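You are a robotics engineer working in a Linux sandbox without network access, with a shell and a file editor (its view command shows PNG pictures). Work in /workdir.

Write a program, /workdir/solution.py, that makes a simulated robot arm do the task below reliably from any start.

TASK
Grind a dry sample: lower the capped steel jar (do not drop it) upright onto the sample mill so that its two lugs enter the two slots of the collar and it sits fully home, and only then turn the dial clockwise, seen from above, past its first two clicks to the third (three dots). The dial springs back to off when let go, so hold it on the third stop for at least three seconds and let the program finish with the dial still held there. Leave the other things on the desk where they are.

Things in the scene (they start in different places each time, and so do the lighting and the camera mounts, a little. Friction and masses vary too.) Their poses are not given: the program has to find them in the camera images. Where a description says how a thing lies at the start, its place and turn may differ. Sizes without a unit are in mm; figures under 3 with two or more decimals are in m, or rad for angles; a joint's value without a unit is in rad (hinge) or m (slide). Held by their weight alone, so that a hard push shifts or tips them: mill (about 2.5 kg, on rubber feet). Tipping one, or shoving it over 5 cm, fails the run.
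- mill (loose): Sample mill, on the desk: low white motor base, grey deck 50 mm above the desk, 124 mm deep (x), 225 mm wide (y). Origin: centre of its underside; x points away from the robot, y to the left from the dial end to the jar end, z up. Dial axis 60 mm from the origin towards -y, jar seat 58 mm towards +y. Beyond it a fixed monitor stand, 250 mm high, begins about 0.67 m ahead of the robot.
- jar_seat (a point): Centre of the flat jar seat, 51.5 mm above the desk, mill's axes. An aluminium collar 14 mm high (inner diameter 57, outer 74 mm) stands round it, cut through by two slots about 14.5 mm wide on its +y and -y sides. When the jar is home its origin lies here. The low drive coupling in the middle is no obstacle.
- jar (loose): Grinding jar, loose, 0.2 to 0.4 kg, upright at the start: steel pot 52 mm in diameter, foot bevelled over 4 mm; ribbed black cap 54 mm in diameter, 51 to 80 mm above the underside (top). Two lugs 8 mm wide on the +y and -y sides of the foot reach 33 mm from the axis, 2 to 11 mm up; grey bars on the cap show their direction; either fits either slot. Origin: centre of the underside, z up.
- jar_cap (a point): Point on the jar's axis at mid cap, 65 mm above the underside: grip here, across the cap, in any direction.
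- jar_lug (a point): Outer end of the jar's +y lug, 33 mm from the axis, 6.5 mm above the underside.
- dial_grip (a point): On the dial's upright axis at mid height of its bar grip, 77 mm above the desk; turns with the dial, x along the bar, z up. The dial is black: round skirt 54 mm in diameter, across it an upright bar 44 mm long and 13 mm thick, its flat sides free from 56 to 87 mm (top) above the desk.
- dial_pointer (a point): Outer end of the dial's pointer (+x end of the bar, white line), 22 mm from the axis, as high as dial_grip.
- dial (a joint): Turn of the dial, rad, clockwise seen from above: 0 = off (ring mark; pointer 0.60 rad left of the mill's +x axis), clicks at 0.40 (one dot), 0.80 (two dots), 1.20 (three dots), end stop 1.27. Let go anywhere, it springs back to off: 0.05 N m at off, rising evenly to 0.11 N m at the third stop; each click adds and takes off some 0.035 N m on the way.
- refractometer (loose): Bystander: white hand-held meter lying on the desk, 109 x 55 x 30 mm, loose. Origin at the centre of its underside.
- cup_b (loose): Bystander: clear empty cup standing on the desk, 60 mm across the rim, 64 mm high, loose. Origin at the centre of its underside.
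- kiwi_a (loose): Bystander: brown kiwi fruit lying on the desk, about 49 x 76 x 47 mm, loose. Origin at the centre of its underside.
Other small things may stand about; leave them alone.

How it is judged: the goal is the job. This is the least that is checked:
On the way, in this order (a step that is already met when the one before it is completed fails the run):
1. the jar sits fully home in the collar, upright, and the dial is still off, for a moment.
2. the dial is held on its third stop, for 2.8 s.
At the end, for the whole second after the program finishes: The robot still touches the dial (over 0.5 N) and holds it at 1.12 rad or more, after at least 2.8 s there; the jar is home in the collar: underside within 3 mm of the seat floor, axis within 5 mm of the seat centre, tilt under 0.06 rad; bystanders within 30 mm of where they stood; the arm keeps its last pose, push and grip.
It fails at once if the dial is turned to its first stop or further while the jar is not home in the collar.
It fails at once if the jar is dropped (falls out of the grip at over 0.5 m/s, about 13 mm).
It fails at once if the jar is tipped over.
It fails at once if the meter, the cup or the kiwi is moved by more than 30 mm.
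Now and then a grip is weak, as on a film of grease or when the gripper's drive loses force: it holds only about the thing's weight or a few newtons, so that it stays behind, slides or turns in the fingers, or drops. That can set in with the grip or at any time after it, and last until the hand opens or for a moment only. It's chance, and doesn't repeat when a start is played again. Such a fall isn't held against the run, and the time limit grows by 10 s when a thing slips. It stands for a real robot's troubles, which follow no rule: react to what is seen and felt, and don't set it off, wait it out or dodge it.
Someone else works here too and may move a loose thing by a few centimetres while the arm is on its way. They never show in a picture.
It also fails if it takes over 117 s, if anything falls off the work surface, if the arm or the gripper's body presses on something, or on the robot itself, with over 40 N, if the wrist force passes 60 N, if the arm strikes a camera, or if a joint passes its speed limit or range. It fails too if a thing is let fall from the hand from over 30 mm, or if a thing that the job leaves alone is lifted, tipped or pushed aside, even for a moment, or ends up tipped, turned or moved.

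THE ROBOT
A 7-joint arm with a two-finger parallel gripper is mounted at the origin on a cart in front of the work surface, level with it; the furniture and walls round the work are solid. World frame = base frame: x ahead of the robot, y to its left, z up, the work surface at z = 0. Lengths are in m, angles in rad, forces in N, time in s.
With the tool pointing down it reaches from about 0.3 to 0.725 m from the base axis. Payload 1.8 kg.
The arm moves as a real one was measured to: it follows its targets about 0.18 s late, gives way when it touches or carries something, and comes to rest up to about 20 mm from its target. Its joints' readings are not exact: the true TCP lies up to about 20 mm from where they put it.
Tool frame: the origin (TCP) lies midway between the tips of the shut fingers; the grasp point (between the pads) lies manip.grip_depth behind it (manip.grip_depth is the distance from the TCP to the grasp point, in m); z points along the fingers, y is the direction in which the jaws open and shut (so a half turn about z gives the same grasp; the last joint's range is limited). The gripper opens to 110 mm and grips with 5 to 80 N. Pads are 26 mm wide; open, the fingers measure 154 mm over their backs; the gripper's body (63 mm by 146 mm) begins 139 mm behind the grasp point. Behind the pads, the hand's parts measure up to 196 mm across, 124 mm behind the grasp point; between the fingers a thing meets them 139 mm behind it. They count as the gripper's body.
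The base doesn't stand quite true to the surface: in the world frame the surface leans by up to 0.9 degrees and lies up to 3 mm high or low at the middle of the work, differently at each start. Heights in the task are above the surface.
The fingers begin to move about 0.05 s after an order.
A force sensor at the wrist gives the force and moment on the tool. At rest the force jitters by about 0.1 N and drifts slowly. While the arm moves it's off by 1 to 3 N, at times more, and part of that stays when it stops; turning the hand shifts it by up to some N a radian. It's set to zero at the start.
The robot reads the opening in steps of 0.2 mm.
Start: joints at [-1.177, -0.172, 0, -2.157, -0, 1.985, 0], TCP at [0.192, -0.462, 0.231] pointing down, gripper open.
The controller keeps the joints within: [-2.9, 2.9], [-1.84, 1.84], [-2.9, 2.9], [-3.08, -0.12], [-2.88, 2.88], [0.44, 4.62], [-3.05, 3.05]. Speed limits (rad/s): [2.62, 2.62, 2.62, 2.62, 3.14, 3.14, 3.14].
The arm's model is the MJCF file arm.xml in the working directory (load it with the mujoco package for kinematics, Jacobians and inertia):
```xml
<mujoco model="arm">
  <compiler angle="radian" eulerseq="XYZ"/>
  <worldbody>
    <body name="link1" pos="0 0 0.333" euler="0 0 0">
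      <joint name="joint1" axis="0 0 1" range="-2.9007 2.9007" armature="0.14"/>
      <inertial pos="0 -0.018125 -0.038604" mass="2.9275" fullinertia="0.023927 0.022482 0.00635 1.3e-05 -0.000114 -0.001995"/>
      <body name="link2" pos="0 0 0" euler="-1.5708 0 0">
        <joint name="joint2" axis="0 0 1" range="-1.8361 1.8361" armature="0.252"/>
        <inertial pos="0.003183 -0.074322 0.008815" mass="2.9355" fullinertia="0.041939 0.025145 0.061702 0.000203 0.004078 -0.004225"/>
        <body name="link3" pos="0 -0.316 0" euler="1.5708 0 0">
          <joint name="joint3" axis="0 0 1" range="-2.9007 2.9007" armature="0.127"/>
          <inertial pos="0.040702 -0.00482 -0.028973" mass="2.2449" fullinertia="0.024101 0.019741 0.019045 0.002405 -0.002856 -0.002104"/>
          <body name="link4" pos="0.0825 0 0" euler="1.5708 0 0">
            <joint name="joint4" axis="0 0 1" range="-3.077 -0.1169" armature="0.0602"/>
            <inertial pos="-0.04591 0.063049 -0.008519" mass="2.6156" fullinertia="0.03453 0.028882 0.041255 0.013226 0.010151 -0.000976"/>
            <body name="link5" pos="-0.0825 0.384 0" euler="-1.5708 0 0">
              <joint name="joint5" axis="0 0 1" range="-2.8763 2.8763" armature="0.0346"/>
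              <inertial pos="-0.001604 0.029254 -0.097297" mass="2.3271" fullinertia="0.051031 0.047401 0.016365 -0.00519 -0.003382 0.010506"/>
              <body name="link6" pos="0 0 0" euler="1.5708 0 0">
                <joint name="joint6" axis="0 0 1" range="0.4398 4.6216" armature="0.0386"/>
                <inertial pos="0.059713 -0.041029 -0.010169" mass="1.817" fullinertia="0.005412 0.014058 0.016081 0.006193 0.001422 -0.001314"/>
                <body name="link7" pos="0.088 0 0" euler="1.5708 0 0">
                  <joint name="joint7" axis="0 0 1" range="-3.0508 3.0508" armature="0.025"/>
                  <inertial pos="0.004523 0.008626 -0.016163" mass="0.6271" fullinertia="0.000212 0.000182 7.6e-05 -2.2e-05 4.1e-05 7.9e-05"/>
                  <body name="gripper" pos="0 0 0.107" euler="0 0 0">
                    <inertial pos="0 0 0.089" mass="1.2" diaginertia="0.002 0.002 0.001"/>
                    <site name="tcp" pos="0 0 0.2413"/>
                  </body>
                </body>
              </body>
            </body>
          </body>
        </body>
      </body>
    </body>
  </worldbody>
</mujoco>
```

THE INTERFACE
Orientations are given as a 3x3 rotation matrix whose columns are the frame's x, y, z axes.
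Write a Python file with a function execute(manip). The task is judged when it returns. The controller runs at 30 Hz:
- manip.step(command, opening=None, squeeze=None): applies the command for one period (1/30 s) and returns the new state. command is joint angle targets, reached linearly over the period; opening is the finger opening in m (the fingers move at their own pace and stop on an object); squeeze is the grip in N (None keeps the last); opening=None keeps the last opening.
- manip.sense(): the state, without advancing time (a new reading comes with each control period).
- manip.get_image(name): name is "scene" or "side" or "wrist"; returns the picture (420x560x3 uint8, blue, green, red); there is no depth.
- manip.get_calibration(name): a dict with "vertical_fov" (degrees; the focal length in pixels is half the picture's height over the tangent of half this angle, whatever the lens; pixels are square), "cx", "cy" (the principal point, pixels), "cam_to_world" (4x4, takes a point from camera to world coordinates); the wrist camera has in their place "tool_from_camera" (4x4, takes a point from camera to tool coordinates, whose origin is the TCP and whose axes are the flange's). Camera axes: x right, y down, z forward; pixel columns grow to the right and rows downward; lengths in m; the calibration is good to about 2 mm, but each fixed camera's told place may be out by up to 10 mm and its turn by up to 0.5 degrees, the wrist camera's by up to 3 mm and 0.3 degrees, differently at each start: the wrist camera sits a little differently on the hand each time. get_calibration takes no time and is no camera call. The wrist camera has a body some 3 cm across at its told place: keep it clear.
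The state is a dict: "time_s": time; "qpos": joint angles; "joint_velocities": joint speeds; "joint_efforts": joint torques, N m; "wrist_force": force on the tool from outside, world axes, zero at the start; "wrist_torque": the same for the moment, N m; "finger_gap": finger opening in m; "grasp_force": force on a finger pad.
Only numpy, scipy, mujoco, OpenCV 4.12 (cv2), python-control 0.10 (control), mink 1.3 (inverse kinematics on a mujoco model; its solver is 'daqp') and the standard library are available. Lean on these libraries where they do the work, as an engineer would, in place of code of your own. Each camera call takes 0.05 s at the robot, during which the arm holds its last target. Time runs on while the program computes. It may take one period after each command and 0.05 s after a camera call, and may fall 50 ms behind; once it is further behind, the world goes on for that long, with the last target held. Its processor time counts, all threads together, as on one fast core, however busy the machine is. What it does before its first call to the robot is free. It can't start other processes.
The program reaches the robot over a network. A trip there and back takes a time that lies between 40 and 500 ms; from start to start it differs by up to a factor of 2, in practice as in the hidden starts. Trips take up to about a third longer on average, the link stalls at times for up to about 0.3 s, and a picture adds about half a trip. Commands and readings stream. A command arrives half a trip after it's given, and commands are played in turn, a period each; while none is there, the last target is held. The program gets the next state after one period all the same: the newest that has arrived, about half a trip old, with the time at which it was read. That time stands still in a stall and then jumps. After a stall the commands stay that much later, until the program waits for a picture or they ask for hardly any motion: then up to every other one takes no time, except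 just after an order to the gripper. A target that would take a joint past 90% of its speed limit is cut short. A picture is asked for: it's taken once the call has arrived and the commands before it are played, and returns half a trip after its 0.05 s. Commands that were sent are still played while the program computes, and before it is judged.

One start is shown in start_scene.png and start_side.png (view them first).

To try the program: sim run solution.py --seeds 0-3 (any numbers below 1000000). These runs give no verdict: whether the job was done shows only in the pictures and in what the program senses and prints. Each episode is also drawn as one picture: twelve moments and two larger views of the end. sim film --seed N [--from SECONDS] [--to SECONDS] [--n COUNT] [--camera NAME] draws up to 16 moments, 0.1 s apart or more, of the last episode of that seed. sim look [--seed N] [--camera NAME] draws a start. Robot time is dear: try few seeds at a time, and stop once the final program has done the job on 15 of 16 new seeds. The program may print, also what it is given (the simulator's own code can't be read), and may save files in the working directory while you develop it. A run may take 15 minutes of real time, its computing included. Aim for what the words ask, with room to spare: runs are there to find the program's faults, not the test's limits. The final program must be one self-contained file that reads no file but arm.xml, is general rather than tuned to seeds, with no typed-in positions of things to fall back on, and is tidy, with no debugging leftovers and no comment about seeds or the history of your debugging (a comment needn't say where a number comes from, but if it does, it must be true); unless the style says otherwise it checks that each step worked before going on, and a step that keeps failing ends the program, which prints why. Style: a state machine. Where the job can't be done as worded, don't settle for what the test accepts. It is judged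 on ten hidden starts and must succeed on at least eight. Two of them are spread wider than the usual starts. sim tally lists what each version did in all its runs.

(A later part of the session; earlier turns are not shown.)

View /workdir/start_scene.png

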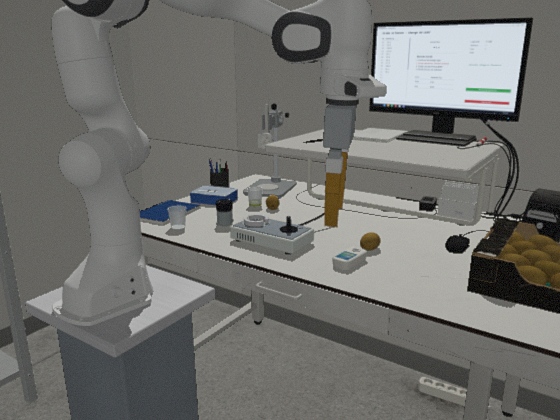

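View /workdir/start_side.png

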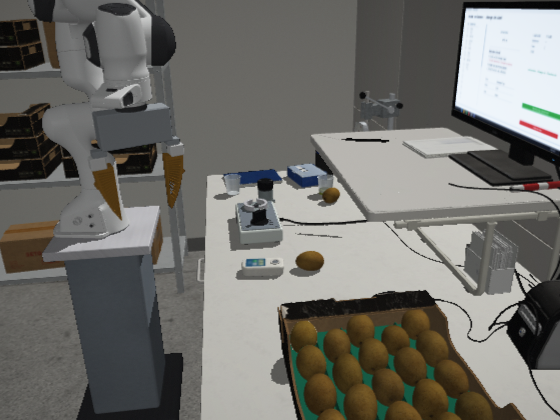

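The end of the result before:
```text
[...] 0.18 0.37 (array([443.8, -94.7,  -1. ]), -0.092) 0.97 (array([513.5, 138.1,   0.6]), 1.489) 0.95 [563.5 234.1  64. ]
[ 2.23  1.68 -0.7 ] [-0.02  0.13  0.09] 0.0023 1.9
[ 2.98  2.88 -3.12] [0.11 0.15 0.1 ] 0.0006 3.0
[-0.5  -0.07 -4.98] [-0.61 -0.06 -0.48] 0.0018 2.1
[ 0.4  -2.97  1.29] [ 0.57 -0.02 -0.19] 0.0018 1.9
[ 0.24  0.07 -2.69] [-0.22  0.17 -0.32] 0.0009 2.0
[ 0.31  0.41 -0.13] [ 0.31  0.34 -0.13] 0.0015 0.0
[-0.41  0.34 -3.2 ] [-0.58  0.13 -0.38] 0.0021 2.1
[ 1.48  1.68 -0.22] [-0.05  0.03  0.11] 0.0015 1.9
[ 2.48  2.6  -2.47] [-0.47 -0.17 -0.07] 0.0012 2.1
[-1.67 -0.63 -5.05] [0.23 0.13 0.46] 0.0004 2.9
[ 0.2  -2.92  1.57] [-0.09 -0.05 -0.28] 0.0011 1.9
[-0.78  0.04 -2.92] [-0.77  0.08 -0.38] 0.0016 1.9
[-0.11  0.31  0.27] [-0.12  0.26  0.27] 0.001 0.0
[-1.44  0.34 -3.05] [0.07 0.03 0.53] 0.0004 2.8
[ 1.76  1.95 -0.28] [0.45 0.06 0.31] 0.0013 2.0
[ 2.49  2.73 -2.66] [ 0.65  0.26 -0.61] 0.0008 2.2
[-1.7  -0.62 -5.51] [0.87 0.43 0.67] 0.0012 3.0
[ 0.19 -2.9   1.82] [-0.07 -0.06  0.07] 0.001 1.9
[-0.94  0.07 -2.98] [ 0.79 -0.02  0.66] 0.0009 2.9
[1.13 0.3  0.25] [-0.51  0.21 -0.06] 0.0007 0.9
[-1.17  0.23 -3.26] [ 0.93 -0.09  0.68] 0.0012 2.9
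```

```bash
cd /workdir; export OMP_NUM_THREADS=1 OPENBLAS_NUM_THREADS=1
python - <<'E'
s=open('solution.py').read()
a=s.index('    def spring(self):');b=s.index('    def aim(self')
s=s[:a]+'''    def dynamics(self):
        """Stiffness, damping and inertia matrices, and the joint torques that bear 1 N."""
        data = self.planned.data
        jacobian = np.zeros((6, 7))
        mujoco.mj_jacBody(self.model, data, jacobian[:3], jacobian[3:],
                          self.model.body("gripper").id)
        return (self.JOINT_STIFFNESS + jacobian.T @ self.FLANGE_STIFFNESS @ jacobian,
                self.JOINT_DAMPING + jacobian.T @ self.FLANGE_DAMPING @ jacobian,
                self.planned.get_inertia_matrix(), jacobian[2])

'''+s[b:]
a=s.index('        to_go = self.planned.q');b=s.index('        self.state = self.manip.step')
s=s[:a]+'''        acceleration = self.SMOOTHING * (self.SMOOTHING * (self.planned.q - self.path)
                                         - 2 * self.path_speed)
        self.path_speed = self.path_speed + acceleration / RATE
        self.path = self.path + self.path_speed / RATE
        stiffness, damping, inertia, per_newton = self.dynamics()
        torque = (inertia @ acceleration + damping @ self.path_speed
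                  + self.FRICTION * np.clip(self.path_speed / 0.002, -1, 1)
                  + per_newton * (self.UNBALANCED_WEIGHT + self.payload)
                  + self.TORQUE_BIAS + self.trim)
        command = self.path - self.READING_ERROR + np.linalg.solve(stiffness, torque)
'''+s[b:]
s=s.replace('"""Send one period\'s command; friction is cancelled in the joints that should be moving."""','"""Send one period\'s command, along a smoothed joint path towards the planned joints."""')
s=s.replace('''    LAG = 0.14
''','''
    SMOOTHING = 12.0  # bandwidth of the joint path, rad/s
''').replace('''    FRICTION =''','''    JOINT_DAMPING = np.diag([4.0, 6, 5, 5, 3, 2, 1])
    FLANGE_DAMPING = np.diag([37.0, 37, 37, 2, 2, 2])
    FRICTION =''').replace('''        self.expected_joints = self.joints
        self.trim = np''','''        self.path, self.path_speed = self.joints, np.zeros(7)
        self.trim = np''').replace('self.expected_joints = self.joints','self.path = self.joints').replace('self.spring()[0]','self.dynamics()[0]').replace('balances friction and load','balances friction, motion and load')
open('solution.py','w').write(s)
E
python t_arm.py
cat > t_cap.py <<'E'
from solution import *
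import solution as S,pickle
np.set_printoptions(precision=2,suppress=True,linewidth=200)
J=pickle.load(open('data/J.pkl','rb'))
zs={565:3,545:0,446:-2,447:-2,448:-2}
def outl(g,eye):
    o=jar_outline(eye);n=o[:60,2]<.06
    o[:60,:2]=ring(60)[:,:2]*np.where(n,g[0],g[1])[:,None]/1000;o[:60,2]=np.where(n,g[2],g[3])/1000
    b=o[60:];e=b[:,4]!=0;b[e,1]=np.sign(b[e,1])*g[4]/1000;b[~e,0]=np.sign(b[~e,0])*g[5]/1000;return o
obs=[]
for v,j in J:
    eye=relative(j,v.camera)[:3,3];obs.append((eye,*trace_edges(v,j,jar_outline(eye),2)))
def f(x):
    r=[]
    for i,((v,j),(eye,e,n,ok,_)) in enumerate(zip(J,obs)):
        y=x[6+4*i:10+4*i];T=pose(j[:3,3]+y[:3]/1000,yaw_of(j)+y[3]/30)
        r+=[((v.project(apply(T,outl(x,eye)[ok,:3]))-e[ok])*n[ok]).sum(1),[(T[2,3]*1000-(3 if j[0,3]>.56 else -.5))*.3]]
    return np.hstack(r)
r=least_squares(f,np.r_[26.5,26.5,52,77,14.5,1.7,np.zeros(4*len(J))],loss='soft_l1',f_scale=.3,max_nfev=25);print(r.x[:6],np.median(abs(r.fun)));print(np.array([j[2,3]*1000 for v,j in J])+r.x[8::4])
E
python t_cap.py
```

```text
[ 0.98 -0.24 -0.17] [ 0.71 -0.18 -0.09] 0.002 0.9
[ 0.22  0.05 -0.19] [ 0.21  0.1  -0.18] 0.0017 0.0
[0.68 0.44 0.14] [0.67 0.45 0.14] 0.002 0.0
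[ 1.04 -0.14 -0.54] [ 0.65 -0.16 -0.23] 0.0018 0.9
[ 0.49 -0.08  0.34] [ 0.49 -0.06  0.33] 0.0005 0.0
[ 0.11 -0.15 -0.07] [ 0.11 -0.11 -0.06] 0.0004 0.0
[ 0.5  -0.07  0.35] [ 0.5  -0.05  0.35] 0.0006 0.0
[ 0.23 -0.23  0.31] [ 0.23 -0.23  0.31] 0.0022 0.0
[-0.33 -0.16  0.45] [-0.33 -0.16  0.45] 0.0012 0.0
[-0.37 -0.14  0.64] [-0.36 -0.14  0.64] 0.0013 0.0
[ 0.71  0.08 -0.23] [ 0.71  0.02 -0.24] 0.0013 0.0
[-0.36  0.08  0.54] [-0.36  0.06  0.54] 0.001 0.0
[ 0.18 -0.16  0.27] [ 0.18 -0.15  0.26] 0.0013 0.0
[-0.33 -0.08  0.56] [-0.33 -0.08  0.56] 0.0009 0.0
[0.53 0.03 0.25] [0.52 0.04 0.25] 0.0018 0.0
[-0.41  0.11  0.27] [-0.42  0.13  0.27] 0.0024 0.0
[-0.94 -0.05  0.29] [-0.94 -0.04  0.3 ] 0.0021 0.0
[0.68 0.29 0.01] [0.67 0.25 0.01] 0.002 0.0
[-0.77  0.38  0.13] [-0.77  0.36  0.14] 0.0014 0.0
[0.46 0.07 0.03] [0.46 0.09 0.02] 0.0015 0.0
[-0.79  0.24  0.19] [-0.78  0.25  0.2 ] 0.0014 0.0
[27.27 27.13 53.44 74.89 14.38  1.75] 0.13113679362668482
[  3.16   3.4    3.82   5.79   5.31   5.13   4.21   4.55   4.55  -1.33  -5.81   0.76   0.61   0.57   0.88 -10.35  -8.15  -5.46  -6.78  -5.2   -6.69  -3.13  -0.15   0.07   0.89  -1.8   -5.13   0.45
   0.6    0.85   0.44]
```

```bash
cd /workdir; export OMP_NUM_THREADS=1 OPENBLAS_NUM_THREADS=1
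python - <<'E'
s=open('solution.py').read()
s=s.replace('''        self.grey = image.astype(np.float32).mean(axis=2)
''','''        self.light = ((image.astype(np.float32) / 255) ** self.GAMMA).mean(axis=2)
''').replace('cv2.remap(self.grey,','cv2.remap(self.light,').replace('''    HAND_ROW = 310  # the hand fills the picture below this row
''','''    HAND_ROW = 310  # the hand fills the picture below this row
    GAMMA = 2.2     # blurred edges lie in their true place only in linear light
''').replace('''    def visible(self, pixels):''','''    def shade(self, pixels):
        """Log brightness, in which a shadow leaves contrasts unchanged."""
        return np.log(self.brightness(pixels) ** (1 / self.GAMMA) + 0.04)

    def visible(self, pixels):''').replace('np.log(view.brightness(pixels) + 10)','view.shade(pixels)').replace('np.log(view.brightness(view.project(apply(jar, spokes))) + 10)','view.shade(view.project(apply(jar, spokes)))').replace('top > 0.05 * profile[row, column + 3] + 2','top > 0.12 * profile[row, column + 3] + 0.002')
open('solution.py','w').write(s)
E
sed -i 's|s.g=im.astype(np.float32).mean(2)|s.g=(((im.astype(np.float32)/255)**2.2).mean(2)*700)|; s/c>.05\*pr/c>.12*pr/' vis0.py
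python ba2.py | tail -7 & (python t_vis.py | cut -c1-150 > tv.txt; python t_cap.py); wait
```

```text
{'hx': 55.27, 'hy': 105.82, 'rp': 43.49, 'rc': 10.98, 'zc': 52.72, 'ro': 36.98, 'ri': 28.59, 'rs': 26.81, 'zs0': 50.62, 'zs1': 52.65, 'zp': 51.48, 'zo': 65.52, 'zd': 47.42, 'cx': -0.52, 'cy': -0.68, 'q1': -0.02, 'q2': 6.23, 'q3': 6.15, 'q4': -5.49, 'q5': 29.46, 'q6': -12.65, 'q7': -9.46}
0.092 [-0.    -0.002  0.001 -0.062] mount [-1.45  -2.257  1.062  1.993  1.44   1.757] q [-0.     0.773 -0.118 -0.57  -0.412  0.583  1.204] mill [1.555 6.783 4.051]
0.095 [ 0.    -0.005 -0.044 -0.145] mount [ 0.939 -2.099  0.653  2.32   1.418  0.43 ] q [-0.     0.239  0.628  2.545  0.78  -1.531  0.462] mill [ 1.898 -0.186  9.454]
0.115 [ 0.    -0.001  0.049  0.01 ] mount [-1.204 -2.187 -1.947  2.24  -3.546 -1.242] q [-0.    -0.369  0.426 -1.527  1.035  0.114 -0.496] mill [-1.517 -6.519 -4.981]
0.112 [ 0.    -0.001  0.075 -0.038] mount [ 0.442 -1.221  0.     2.305 -2.011 -1.842] q [-0.     0.03   0.192  0.29   0.519  0.207 -1.151] mill [ 1.041 -3.702  3.201]
0.116 [ 0.    -0.001 -0.105  0.049] mount [-0.982  1.779 -0.277  1.2   -2.435 -0.605] q [-0.    -0.423 -0.883 -0.958 -0.745  0.121 -0.397] mill [-0.235 10.046  2.937]
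[0.    0.001 0.254 0.267 0.    0.    0.001 0.001 0.001 0.002 0.003 0.003 0.002 0.002 0.002 0.002 0.002 0.001 0.007 0.001 0.001 0.002 0.016]
[27.98 27.73 54.   74.91 14.72  1.44] 0.12399336460099084
[ 4.41  3.63  3.46  4.32  3.71  3.62  2.91  3.67  0.16 -3.08 -0.52 -0.42 -0.09 -0.1  -7.1  -2.01 -5.88 -7.59 -4.52 -7.75 -0.19  0.09  0.15  0.37 -0.07 -1.34 -0.74 -0.13 -0.63 -0.29]
```

```bash
cd /workdir; sed -i 's/0.0551, 0.1056, 0.0475/0.0553, 0.1058, 0.0475/; s/0.0436, -1/0.0435, -1/; s/0.0529), 0.0107/0.0527), 0.011/; s/0.0508, 0.0263/0.0506, 0.0268/; s/0.0371, -1/0.037, -1/; s/0.0284, 1/0.0285, 1/; s/(0, 0, 0.077), 0.052, 0.0265/(0, 0, 0.075), 0.054, 0.0278/; s/side \* 0.0017/side * 0.0015/; s/end \* 0.0145/end * 0.0147/' solution.py
cat > rec_tail.py <<'E'

import pickle
class Rec:
    def __init__(s,m): s.m=m;s.grip_depth=m.grip_depth;s.log=[];s.ims=[];s.sense=m.sense;s.get_calibration=m.get_calibration
    def step(s,c,**k):
        st=s.m.step(c,**k);s.log.append((c,st,s.job.arm.target,k));return st
    def get_image(s,n): s.im=s.m.get_image(n);return s.im
def _wrap(name):
    f=getattr(Job,name)
    def g(self):
        r=f(self);a=self.arm;j=relative(self.mill,self.jar)
        extra='' if name not in('survey',) else f' mill {self.mill[:3,3]*1000} {yaw_of(self.mill):.2f} cup {self.cup if self.cup is None else self.cup*1000}'
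        jj=f'jar {self.jar[:3,3]*1000} {yaw_of(self.jar):.2f}' if np.linalg.norm(j[:2,3]-SEAT[:2])>.03 else f'jar-seat {(j[:3,3]-SEAT)*1000} {wrap(yaw_of(j),np.pi):.3f}'
        h='' if self.jar_in_hand is None or 'dial' in name else f'inhand {self.jar_in_hand[:3,3]*1000}'
        print(f"              {jj} {h} err {(a.tool-a.target)[:3,3]*1000} yaw {hand_yaw(a.tool):.2f} F {a.reading('wrist_force')} gap {a.reading('finger_gap')*1000:.1f} gf {a.reading('grasp_force'):.0f}{extra}")
        return r
    g.__name__=name;setattr(Job,name,g)
for _n in 'survey approach_jar straddle_jar grip_jar lift_jar align_jar insert_jar release_jar approach_dial grip_dial turn_dial hold_dial'.split():_wrap(_n)
_look=Job.look
def _lk(self):
    v=_look(self);self.manip.ims.append((self.manip.im,v.tool,self.arm.time,self.mill,self.jar,self.jar_in_hand));return v
Job.look=_lk
def execute(manip):
    np.set_printoptions(precision=1,suppress=True,linewidth=200);cv2.setNumThreads(1)
    r=Rec(manip);r.job=Job(r)
    try: r.job.run()
    except Failure as f: print('Stopped:',f)
    finally:
        n='data/r_%d.pkl'%(r.ims[0][0].sum()%100000);print(n);pickle.dump((r.log,r.ims,r.job.calibration,r.job.mill,r.job.jar),open(n,'wb'))
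E
cat > go.sh <<'E'
cat solution.py rec_tail.py > dev.py; sim run dev.py --seeds $1
E
cat > show.py <<'E'
from solution import *
import pickle,sys
log,ims,cal,mill,jar=pickle.load(open('data/r_%s.pkl'%sys.argv[1],'rb'));T=[]
for i,(im,tool,t,*_) in enumerate(ims):
    m,j=ims[i+1][3:5] if i+1<len(ims) else (mill,jar);v=View(im,tool,cal);o=cv2.convertScaleAbs(im,alpha=1.4)
    for X,f,c in((m,mill_outline,(0,0,255)),(j,jar_outline,(0,255,0))):
        if X is not None:
            for u in v.project(apply(X,f(relative(X,v.camera)[:3,3])[::2,:3])).round().astype(int):cv2.circle(o,tuple(u),0,c,-1)
    cv2.putText(o,'%d %.1f'%(i,t),(5,20),0,.6,(0,255,255),2);T.append(o[:340])
while len(T)%3:T.append(T[0]*0)
cv2.imwrite('m.png',np.vstack([np.hstack(T[i:i+3]) for i in range(0,len(T),3)]))
import matplotlib; matplotlib.use('Agg'); import matplotlib.pyplot as plt
G=lambda k:np.array([l[1][k] for l in log]);t=G('time_s')
class Mn: sense=lambda s:log[0][1]
a=Arm(Mn());P=[]
for l in log:a.state=l[1];P.append(a.tool[:3,3])
f,ax=plt.subplots(5,1,figsize=(18,11),sharex=True)
ax[0].plot(t,P);ax[0].plot(t,[l[2][:3,3] for l in log],':')
for x,k in zip(ax[1:],['wrist_force','wrist_torque','finger_gap','grasp_force']):x.plot(t,G(k));x.set_ylabel(k);x.grid()
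plt.tight_layout();plt.savefig('p.png',dpi=80)
E
time sh go.sh 0,11
```

```text
seed 0: ran (95.92 s, 1.5 s of it while the program computed)
  peaks (forces smoothed over 0.04 s; joint_speed as a share of its limit): {'wrist_N': 3.75, 'joint_speed': 0.49}
  printed:
      0.0 s  survey
                  jar [565.3 120.1   1.9] -1.46  err [ 0.   0.4 -0.8] yaw 0.00 F [-0.9 -0.3 -0.4] gap 110.0 gf 0 mill [ 507.  -156.4    1.7] -0.21 cup [443.3 220.1  64. ]
      4.0 s  approach_jar
                  jar [567.  116.9   3.7] -1.45  err [-1.  -0.   0.2] yaw 0.90 F [-0.9 -0.9 -0. ] gap 82.0 gf 0
      8.5 s  straddle_jar
                  jar [567.1 117.2   4.4] -1.46  err [-0.8  0.4  0.7] yaw 0.90 F [-1.1 -1.  -0. ] gap 82.0 gf 0
     12.1 s  grip_jar
                  jar [567.1 117.2   4.4] -1.46 inhand [ 0.5  0.7 46.1] err [-0.8  0.4  0.6] yaw 0.90 F [-1.  -0.9 -0.2] gap 50.7 gf 50
     12.9 s  lift_jar
                  jar [569.3 117.1  15.1] -1.46 inhand [ 0.6  1.4 46.1] err [0.7 0.7 0.3] yaw 0.90 F [-1.2 -0.9 -2.2] gap 50.7 gf 50
     15.1 s  carry_jar
     18.0 s  align_jar
                  jar-seat [ 0.5  0.  23.9] 0.000 inhand [ 0.7  1.5 46.3] err [ 0.4 -0.2  0.3] yaw -0.99 F [-0.1  0.3 -2.3] gap 50.7 gf 50
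     23.3 s  insert_jar
                  jar-seat [ 0.5  0.  23.9] 0.000 inhand [ 0.7  1.5 46.3] err [ 1.  -0.2  5.8] yaw -1.00 F [-0.9  0.1  1.1] gap 50.7 gf 50
     26.1 s  release_jar
                  jar-seat [ 1.4  0.1 -0.8] 0.001 inhand [ 0.7  1.5 46.3] err [-0.2  0.  -0. ] yaw -1.00 F [-0.2  0.1  0.1] gap 82.0 gf 0
     28.2 s  approach_dial
                  jar-seat [ 0.4  3.2 -1.1] 0.000  err [-0.2  1.3  0.3] yaw 0.39 F [-1.1 -0.7  0.2] gap 45.0 gf 0
     33.5 s  grip_dial
             no firm grip on the dial
                  jar-seat [ 0.4  3.2 -1.1] 0.000  err [-0.2  1.   0.4] yaw 0.39 F [-1.5  0.2  0.7] gap 10.9 gf 35
     36.6 s  release_dial
     38.6 s  approach_dial
                  jar-seat [ 0.5  3.2 -1.1] 0.000  err [ 0.3  0.9 -1.1] yaw 0.39 F [-1.1 -0.4 -0.1] gap 45.0 gf 0
     41.3 s  grip_dial
             no firm grip on the dial
                  jar-seat [ 0.5  3.2 -1.1] 0.000  err [-0.2  1.1  0.4] yaw 0.39 F [-1.4  0.1  0.4] gap 10.9 gf 35
     44.5 s  release_dial
     46.5 s  approach_dial
                  jar-seat [ 0.5  3.2 -1.1] 0.000  err [ 0.3  0.9 -1.1] yaw 0.39 F [-1.  -0.6  0.1] gap 45.0 gf 0
     49.1 s  grip_dial
             no firm grip on the dial
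                  jar-seat [ 0.5  3.2 -1.1] 0.000  err [-0.2  1.   0.5] yaw 0.39 F [-1.3 -0.2  0.3] gap 10.9 gf 35
     52.2 s  release_dial
     54.2 s  approach_dial
                  jar-seat [ 0.4  3.2 -1.1] 0.000  err [ 0.3  0.9 -1.1] yaw 0.39 F [-1.  -0.7 -0. ] gap 45.0 gf 0
     56.9 s  grip_dial
             no firm grip on the dial
                  jar-seat [ 0.4  3.2 -1.1] 0.000  err [-0.2  1.   0.4] yaw 0.39 F [-1.3  0.1  0.3] gap 10.9 gf 35
     60.1 s  release_dial
     62.0 s  approach_dial
                  jar-seat [ 0.4  3.2 -1.1] 0.000  err [ 0.3  0.9 -1.1] yaw 0.39 F [-1.  -0.6 -0.1] gap 45.0 gf 0
     64.7 s  grip_dial
             no firm grip on the dial
                  jar-seat [ 0.4  3.2 -1.1] 0.000  err [-0.2  1.1  0.3] yaw 0.39 F [-1.3 -0.2  0.4] gap 10.9 gf 35
     67.9 s  release_dial
     69.9 s  approach_dial
                  jar-seat [ 0.4  3.2 -1.1] 0.000  err [ 0.3  0.9 -1.1] yaw 0.39 F [-1.2 -0.7 -0. ] gap 45.0 gf 0
     72.6 s  grip_dial
             no firm grip on the dial
                  jar-seat [ 0.4  3.2 -1.1] 0.000  err [-0.2  1.   0.3] yaw 0.39 F [-1.5  0.3  0.8] gap 10.9 gf 35
     75.8 s  release_dial
     77.8 s  approach_dial
                  jar-seat [ 0.5  3.2 -1.1] 0.000  err [ 0.3  0.6 -0.1] yaw 0.39 F [-1.  -0.5  0. ] gap 45.0 gf 0
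     81.3 s  grip_dial
             no firm grip on the dial
                  jar-seat [ 0.5  3.2 -1.1] 0.000  err [-0.2  0.9  1.1] yaw 0.39 F [-3.3  0.6  3. ] gap 10.9 gf 35
     84.4 s  release_dial
     86.4 s  approach_dial
                  jar-seat [ 0.4  3.2 -1.1] 0.000  err [ 0.3  0.8 -0.4] yaw 0.39 F [-0.9 -0.6 -0.1] gap 45.0 gf 0
     89.1 s  grip_dial
             no firm grip on the dial
                  jar-seat [ 0.4  3.2 -1.1] 0.000  err [-0.1  1.   1.1] yaw 0.39 F [-2.5  0.7  1.9] gap 10.9 gf 35
     92.1 s  release_dial
    Stopped: 'approach_dial' keeps failing: no firm grip on the dial
    data/r_99904.pkl
seed 11: ran (92.42 s, 1.53 s of it while the program computed)
  peaks (forces smoothed over 0.04 s; joint_speed as a share of its limit): {'wrist_N': 5.31, 'joint_speed': 0.49}
  printed:
      0.0 s  survey
                  jar [445.8 160.6  -5.4] 1.09  err [ 0.   0.4 -0.7] yaw 0.00 F [ 0.2 -0.   0.1] gap 110.0 gf 0 mill [ 557.3 -176.8   -1.6] -0.21 cup [579.8 220.6  64. ]
      3.7 s  approach_jar
                  jar [447.  160.8  -6.8] 1.09  err [-0.4 -0.   0.1] yaw 0.45 F [0.1 0.3 0.2] gap 82.0 gf 0
      7.9 s  straddle_jar
                  jar [446.7 160.9  -6.7] 1.09  err [-0.2  0.3  0.5] yaw 0.45 F [0.4 0.1 0.2] gap 82.0 gf 0
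     11.2 s  grip_jar
                  jar [446.7 160.9  -6.7] 1.09 inhand [-0.1  0.3 46.6] err [-0.3  0.3  0.5] yaw 0.45 F [0.5 0.3 1.4] gap 50.6 gf 50
     12.0 s  lift_jar
                  jar [448.6 159.2   4.5] 1.09 inhand [-0.1  2.5 46.6] err [0.6 0.6 0.8] yaw 0.45 F [ 0.3  0.4 -2.4] gap 50.6 gf 50
     13.8 s  carry_jar
     16.4 s  align_jar
                  jar-seat [ 0.3 -0.4 24.5] 0.001 inhand [ 0.   2.8 46.6] err [ 0.2 -0.2  0.4] yaw -0.85 F [ 0.1 -0.2 -2.3] gap 50.6 gf 50
     21.0 s  insert_jar
                  jar-seat [ 0.3 -0.4 24.5] 0.001 inhand [ 0.   2.8 46.6] err [ 0.9 -0.3  5.5] yaw -0.85 F [-0.5  0.1  0.4] gap 50.6 gf 50
     23.8 s  release_jar
                  jar-seat [ 1.2 -0.  -1.4] 0.000 inhand [ 0.   2.8 46.6] err [-0.2  0.  -0. ] yaw -0.85 F [-0.2 -0.2 -0. ] gap 82.0 gf 0
     25.5 s  approach_dial
                  jar-seat [-1.3  3.7 -0.6] -0.000  err [-0.3  1.4  0.5] yaw 0.39 F [-0.1 -0.1  0.3] gap 45.0 gf 0
     30.1 s  grip_dial
             no firm grip on the dial
                  jar-seat [-1.3  3.7 -0.6] -0.000  err [-0.6  1.9  0.5] yaw 0.39 F [-0.9  0.5  1.2] gap 10.9 gf 35
     33.0 s  release_dial
     34.9 s  approach_dial
                  jar-seat [-1.3  3.8 -0.5] -0.000  err [ 0.4  0.3 -0.6] yaw 0.39 F [0.2 0.2 0.1] gap 45.0 gf 0
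     38.1 s  grip_dial
             no firm grip on the dial
                  jar-seat [-1.3  3.8 -0.5] -0.000  err [-0.9  1.6  0.3] yaw 0.39 F [ 0.2  0.  -0.1] gap 10.9 gf 35
     41.9 s  release_dial
     43.8 s  approach_dial
                  jar-seat [-1.3  3.9 -0.5] -0.001  err [ 0.9  0.9 -1.4] yaw 0.39 F [-0.  -0.2 -0.1] gap 45.0 gf 0
     46.1 s  grip_dial
             no firm grip on the dial
                  jar-seat [-1.3  3.9 -0.5] -0.001  err [-0.2  2.   0.6] yaw 0.39 F [-1.   0.8  1.6] gap 10.9 gf 35
     49.1 s  release_dial
     50.9 s  approach_dial
                  jar-seat [-1.4  3.9 -0.6] -0.001  err [ 0.2 -0.5 -0.5] yaw 0.39 F [0.2 0.  0.2] gap 45.0 gf 0
     54.1 s  grip_dial
             no firm grip on the dial
                  jar-seat [-1.4  3.9 -0.6] -0.001  err [-1.4  1.4  1.1] yaw 0.39 F [ 0.3  0.  -0.2] gap 10.9 gf 35
     57.0 s  release_dial
     58.9 s  approach_dial
                  jar-seat [-1.5  4.2 -0.7] -0.002  err [ 0.5  0.6 -0.8] yaw 0.39 F [0.1 0.2 0.2] gap 45.0 gf 0
     61.2 s  grip_dial
             no firm grip on the dial
                  jar-seat [-1.5  4.2 -0.7] -0.002  err [-1.5  1.2  0.5] yaw 0.39 F [ 0.5  0.1 -0.5] gap 10.9 gf 35
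     65.0 s  release_dial
     66.9 s  approach_dial
                  jar-seat [-1.6  4.6 -0.7] -0.004  err [ 0.7  0.3 -1.3] yaw 0.39 F [0.3 0.2 0.2] gap 45.0 gf 0
     69.2 s  grip_dial
             no firm grip on the dial
                  jar-seat [-1.6  4.6 -0.7] -0.004  err [-0.9  1.7  0.6] yaw 0.40 F [0.4 0.2 0.2] gap 10.9 gf 35
     72.2 s  release_dial
     74.1 s  approach_dial
                  jar-seat [-1.7  4.7 -0.6] -0.004  err [ 1.   0.9 -1.3] yaw 0.40 F [ 0.2 -0.   0.3] gap 45.0 gf 0
     76.4 s  grip_dial
             no firm grip on the dial
                  jar-seat [-1.7  4.7 -0.6] -0.004  err [-1.2  1.3 -0.1] yaw 0.40 F [ 0.3  0.  -0.2] gap 10.9 gf 35
     81.0 s  release_dial
     82.8 s  approach_dial
                  jar-seat [-1.8  5.  -0.6] -0.006  err [ 0.4 -0.7 -0.7] yaw 0.40 F [ 0.  -0.   0.4] gap 45.0 gf 0
     85.9 s  grip_dial
             no firm grip on the dial
                  jar-seat [-1.8  5.  -0.6] -0.006  err [-1.2  1.4  0.9] yaw 0.40 F [ 0.3 -0.   0. ] gap 10.9 gf 35
     88.9 s  release_dial
    Stopped: 'approach_dial' keeps failing: no firm grip on the dial
    data/r_91509.pkl
seed 0 drawn, picture: /workdir/pics/film_11_0.png
seed 11 drawn, picture: /workdir/pics/film_11_11.png
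2 run

real	2m49.139s
user	0m0.053s
sys	0m0.022s
```

```bash
cd /workdir; python - <<'E'
s=open('solution.py').read()
s=s.replace('''    def force_guard(self''','''    def grip_and_wait(self, opening, squeeze=None):
        """Order the fingers and wait until they have arrived or stopped on something."""
        start = self.state["finger_gap"]
        self.grip(opening, squeeze)
        for _ in range(2):
            self.rest()
            if abs(self.state["finger_gap"] - start) > 0.002:
                break

    def held_width(self):
        """Width of what is between the pads, which give under load."""
        return self.reading("finger_gap") + self.PAD_GIVE * self.reading("grasp_force")

    def force_guard(self''').replace('''    UNBALANCED_WEIGHT = 2.0
''','''    UNBALANCED_WEIGHT = 2.0  # N
    PAD_GIVE = 6.3e-5        # m/N
''')
import re
s=re.sub(r'arm\.grip\((.*)\)\n +(self\.)?arm\.rest\(\)\n',r'arm.grip_and_wait(\1)\n',s)
s=s.replace('arm.reading("finger_gap")','arm.held_width()')
s=s.replace('''        if self.jar_is_home():
            return self.approach_dial
''','''        on_mill = mill_distance(self.mill, jar[:3, 3]) == 0
        if on_mill and self.update_mill(view) and self.jar_is_home():
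            return self.approach_dial
''')
open('solution.py','w').write(s)
E
grep -n grip_and_wait solution.py; sh go.sh 11,2,8
```

```text
530:    def grip_and_wait(self, opening, squeeze=None):
751:        arm.grip_and_wait(0.0, JAR_SQUEEZE)
819:        arm.grip_and_wait(JAR_OPENING)
838:        self.arm.grip_and_wait(JAR_OPENING)
869:        arm.grip_and_wait(0.0, DIAL_SQUEEZE)
899:        self.arm.grip_and_wait(DIAL_OPENING)
seed 11: ran (42.93 s, 1.47 s of it while the program computed)
  peaks (forces smoothed over 0.04 s; joint_speed as a share of its limit): {'wrist_N': 6.2, 'joint_speed': 0.49}
  printed:
      0.0 s  survey
                  jar [445.8 160.6  -5.4] 1.09  err [ 0.   0.4 -0.7] yaw 0.00 F [ 0.2 -0.   0.1] gap 110.0 gf 0 mill [ 557.3 -176.8   -1.6] -0.21 cup [579.8 220.6  64. ]
      3.7 s  approach_jar
                  jar [447.  160.8  -6.8] 1.09  err [-0.4 -0.   0.1] yaw 0.45 F [ 0.2  0.2 -0. ] gap 82.0 gf 0
      8.0 s  straddle_jar
                  jar [446.8 160.8  -6.7] 1.09  err [-0.2  0.3  0.5] yaw 0.45 F [0.5 0.1 0.3] gap 82.0 gf 0
     11.2 s  grip_jar
                  jar [446.8 160.8  -6.7] 1.09 inhand [-0.1  0.4 46.6] err [-0.3  0.3  0.5] yaw 0.45 F [0.5 0.3 1.4] gap 50.6 gf 50
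     12.0 s  lift_jar
                  jar [448.7 159.2   4.5] 1.09 inhand [-0.1  2.6 46.6] err [0.6 0.6 0.8] yaw 0.45 F [ 0.2  0.3 -2.3] gap 50.6 gf 50
     13.9 s  carry_jar
     16.4 s  align_jar
                  jar-seat [ 0.3 -0.4 24.5] 0.001 inhand [ 0.1  2.8 46.6] err [ 0.2 -0.2  0.4] yaw -0.85 F [ 0.2 -0.1 -2.4] gap 50.6 gf 50
     20.9 s  insert_jar
                  jar-seat [ 0.3 -0.4 24.5] 0.001 inhand [ 0.1  2.8 46.6] err [ 0.8 -0.5  5.6] yaw -0.85 F [-0.6  0.   0.6] gap 50.6 gf 50
     23.8 s  release_jar
                  jar-seat [ 1.2 -0.2 -1.4] -0.002 inhand [ 0.1  2.8 46.6] err [-0.2  0.  -0. ] yaw -0.85 F [-0.2 -0.2  0. ] gap 82.0 gf 0
     25.5 s  approach_dial
                  jar-seat [-1.3  3.6 -0.7] -0.002  err [-0.3  1.4  0.5] yaw 0.39 F [ 0.  -0.1  0.4] gap 45.0 gf 0
     30.2 s  grip_dial
                  jar-seat [-1.3  3.6 -0.7] -0.002  err [-0.6  1.9  0.5] yaw 0.39 F [-0.7  0.5  1.2] gap 10.9 gf 35
     33.2 s  turn_dial
                  jar-seat [ 1.1  0.1 -1.3] -0.002  err [-0.1  5.3  0.4] yaw -0.81 F [0.  2.5 1.8] gap 10.9 gf 35
     37.2 s  hold_dial
    Done: the jar is home and the dial is held at 1.20 rad.
                  jar-seat [ 1.1  0.1 -1.3] -0.002  err [-0.1  5.3  0.5] yaw -0.81 F [0.  2.4 1.8] gap 10.9 gf 35
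    data/r_91509.pkl
seed 2: ran (44.93 s, 1.52 s of it while the program computed)
  peaks (forces smoothed over 0.04 s; joint_speed as a share of its limit): {'wrist_N': 5.96, 'joint_speed': 0.52}; upsets: ['jar was moved 19 mm at 6.1 s']
  printed:
      0.0 s  survey
                  jar [487.4  98.2   0.1] 0.34  err [ 0.   0.4 -0.7] yaw 0.00 F [ 0. -0.  0.] gap 110.0 gf 0 mill [ 512.2 -132.    -1.1] -0.18 cup [479.4 226.2  64. ]
      3.7 s  approach_jar
             the jar has moved
                  jar [503.8  90.5  -0.9] 0.34  err [-0.4  0.1  0.1] yaw -0.00 F [-0.2  0.2  0.1] gap 82.0 gf 0
      8.0 s  approach_jar
                  jar [503.8  90.6  -0.5] 0.36  err [-0.2  0.7  0.2] yaw -0.00 F [-0.3  0.2 -0.1] gap 82.0 gf 0
     10.1 s  straddle_jar
                  jar [503.9  90.9   0.1] 0.35  err [-0.2  0.6  0.6] yaw -0.00 F [0.  0.1 0.1] gap 82.0 gf 0
     13.4 s  grip_jar
                  jar [503.9  90.9   0.1] 0.35 inhand [ 0.4  0.3 46. ] err [-0.2  0.6  0.6] yaw -0.00 F [ 0.2  0.1 -0.5] gap 50.7 gf 50
     14.2 s  lift_jar
                  jar [504.5  89.9   9.9] 0.35 inhand [ 0.5  1.4 46.2] err [ 0.4  0.7 -0.5] yaw -0.00 F [-0.2  0.2 -2.8] gap 50.7 gf 50
     16.1 s  carry_jar
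     18.3 s  align_jar
                  jar-seat [ 0.5  0.  23.6] 0.001 inhand [ 0.5  1.3 46.2] err [ 0.3 -0.1 -0.5] yaw -0.53 F [ 0.1  0.1 -2.8] gap 50.7 gf 50
     23.0 s  insert_jar
                  jar-seat [ 0.5  0.  23.6] 0.001 inhand [ 0.5  1.3 46.2] err [ 0.9 -0.2  6. ] yaw -0.53 F [-0.9  0.1  0.8] gap 50.7 gf 50
     25.9 s  release_jar
                  jar-seat [ 1.2  0.1 -1.1] -0.002 inhand [ 0.5  1.3 46.2] err [-0.1  0.   0. ] yaw -0.53 F [-0.2 -0.2  0.1] gap 82.0 gf 0
     27.6 s  approach_dial
                  jar-seat [-0.8  2.6 -0.7] -0.002  err [-0.2  1.1  0.3] yaw 0.42 F [-0.1  0.2  0. ] gap 45.0 gf 0
     32.0 s  grip_dial
                  jar-seat [-0.8  2.6 -0.7] -0.002  err [-0.2  1.3  0.4] yaw 0.42 F [-2.5  0.8  3. ] gap 10.9 gf 35
     35.1 s  turn_dial
                  jar-seat [ 1.  -0.7 -0.9] -0.001  err [0.1 4.3 0.4] yaw -0.78 F [0.5 2.5 1.6] gap 10.9 gf 35
     39.2 s  hold_dial
    Done: the jar is home and the dial is held at 1.20 rad.
                  jar-seat [ 1.  -0.7 -0.9] -0.001  err [0.1 4.3 0.4] yaw -0.78 F [0.6 2.5 1.6] gap 10.9 gf 35
    data/r_2886.pkl
seed 8: ran (43.05 s, 1.37 s of it while the program computed)
  peaks (forces smoothed over 0.04 s; joint_speed as a share of its limit): {'wrist_N': 5.51, 'joint_speed': 0.52}; upsets: ['jar was moved 16 mm at 6.0 s']
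  printed:
      0.0 s  survey
                  jar [385.4 180.7  -1.7] -0.88  err [-0.1  0.4 -0.7] yaw 0.00 F [ 0.8 -0.1  0.1] gap 110.0 gf 0 mill [511.  -43.6   0.6] 0.13 cup [375.4  18.7  64. ]
      3.6 s  approach_jar
             the jar has moved
                  jar [395.4 195.9  -1.5] -0.88  err [-0.7 -0.3 -0.2] yaw -1.20 F [ 0.1  0.1 -0.1] gap 82.0 gf 0
      7.9 s  approach_jar
                  jar [395.3 195.8  -1.5] -0.88  err [-0.6 -0.3 -0.2] yaw -1.20 F [ 0.2  0.1 -0.1] gap 82.0 gf 0
     10.1 s  straddle_jar
                  jar [395.4 195.6  -0.8] -0.88  err [-0.6 -0.3  0.2] yaw -1.20 F [0.3 0.1 0.2] gap 82.0 gf 0
     13.4 s  grip_jar
                  jar [395.4 195.6  -0.8] -0.88 inhand [ 0.3 -0.6 45.6] err [-0.6 -0.3  0.2] yaw -1.20 F [-0.1  0.1  0.1] gap 50.7 gf 50
     14.2 s  lift_jar
                  jar [395.3 195.8  10.7] -0.88 inhand [ 0.1  0.3 45.8] err [0.1 0.  0.9] yaw -1.20 F [ 0.1  0.2 -2.3] gap 50.7 gf 50
     16.2 s  carry_jar
     18.5 s  align_jar
                  jar-seat [-0.3 -1.6 25. ] 0.000 inhand [ 0.2  0.3 45.2] err [ 0.3 -0.2  0.8] yaw -0.19 F [ 0.6  0.1 -2.2] gap 50.7 gf 50
     21.3 s  insert_jar
                  jar-seat [-0.3 -1.6 25. ] 0.000 inhand [ 0.2  0.3 45.2] err [ 1.4 -0.3  5.7] yaw -0.19 F [ 0.1 -0.1  0.6] gap 50.7 gf 50
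     24.2 s  release_jar
                  jar-seat [ 1.4 -0.4 -1.3] -0.000 inhand [ 0.2  0.3 45.2] err [-0.2 -0.   0. ] yaw -0.19 F [0.6 0.1 0.1] gap 82.0 gf 0
     25.9 s  approach_dial
                  jar-seat [ 0.9  1.1 -1. ] 0.000  err [-0.5  1.   0.2] yaw 0.73 F [ 1.1  0.3 -0. ] gap 45.0 gf 0
     30.3 s  grip_dial
                  jar-seat [ 0.9  1.1 -1. ] 0.000  err [-0.   0.3  0.3] yaw 0.72 F [ 1.8 -0.  -0. ] gap 10.9 gf 35
     33.3 s  turn_dial
                  jar-seat [ 0.9 -0.9 -1.2] 0.001  err [-0.1  1.9  0.3] yaw -0.48 F [-1.9  2.2  3.1] gap 10.9 gf 35
     37.4 s  hold_dial
    Done: the jar is home and the dial is held at 1.20 rad.
                  jar-seat [ 0.9 -0.9 -1.2] 0.001  err [-0.1  1.9  0.3] yaw -0.48 F [-1.8  2.2  3.1] gap 10.9 gf 35
    data/r_23834.pkl
seed 2 drawn, picture: /workdir/pics/film_14_2.png
seed 8 drawn, picture: /workdir/pics/film_14_8.png
seed 11 drawn, picture: /workdir/pics/film_14_11.png
3 run
```

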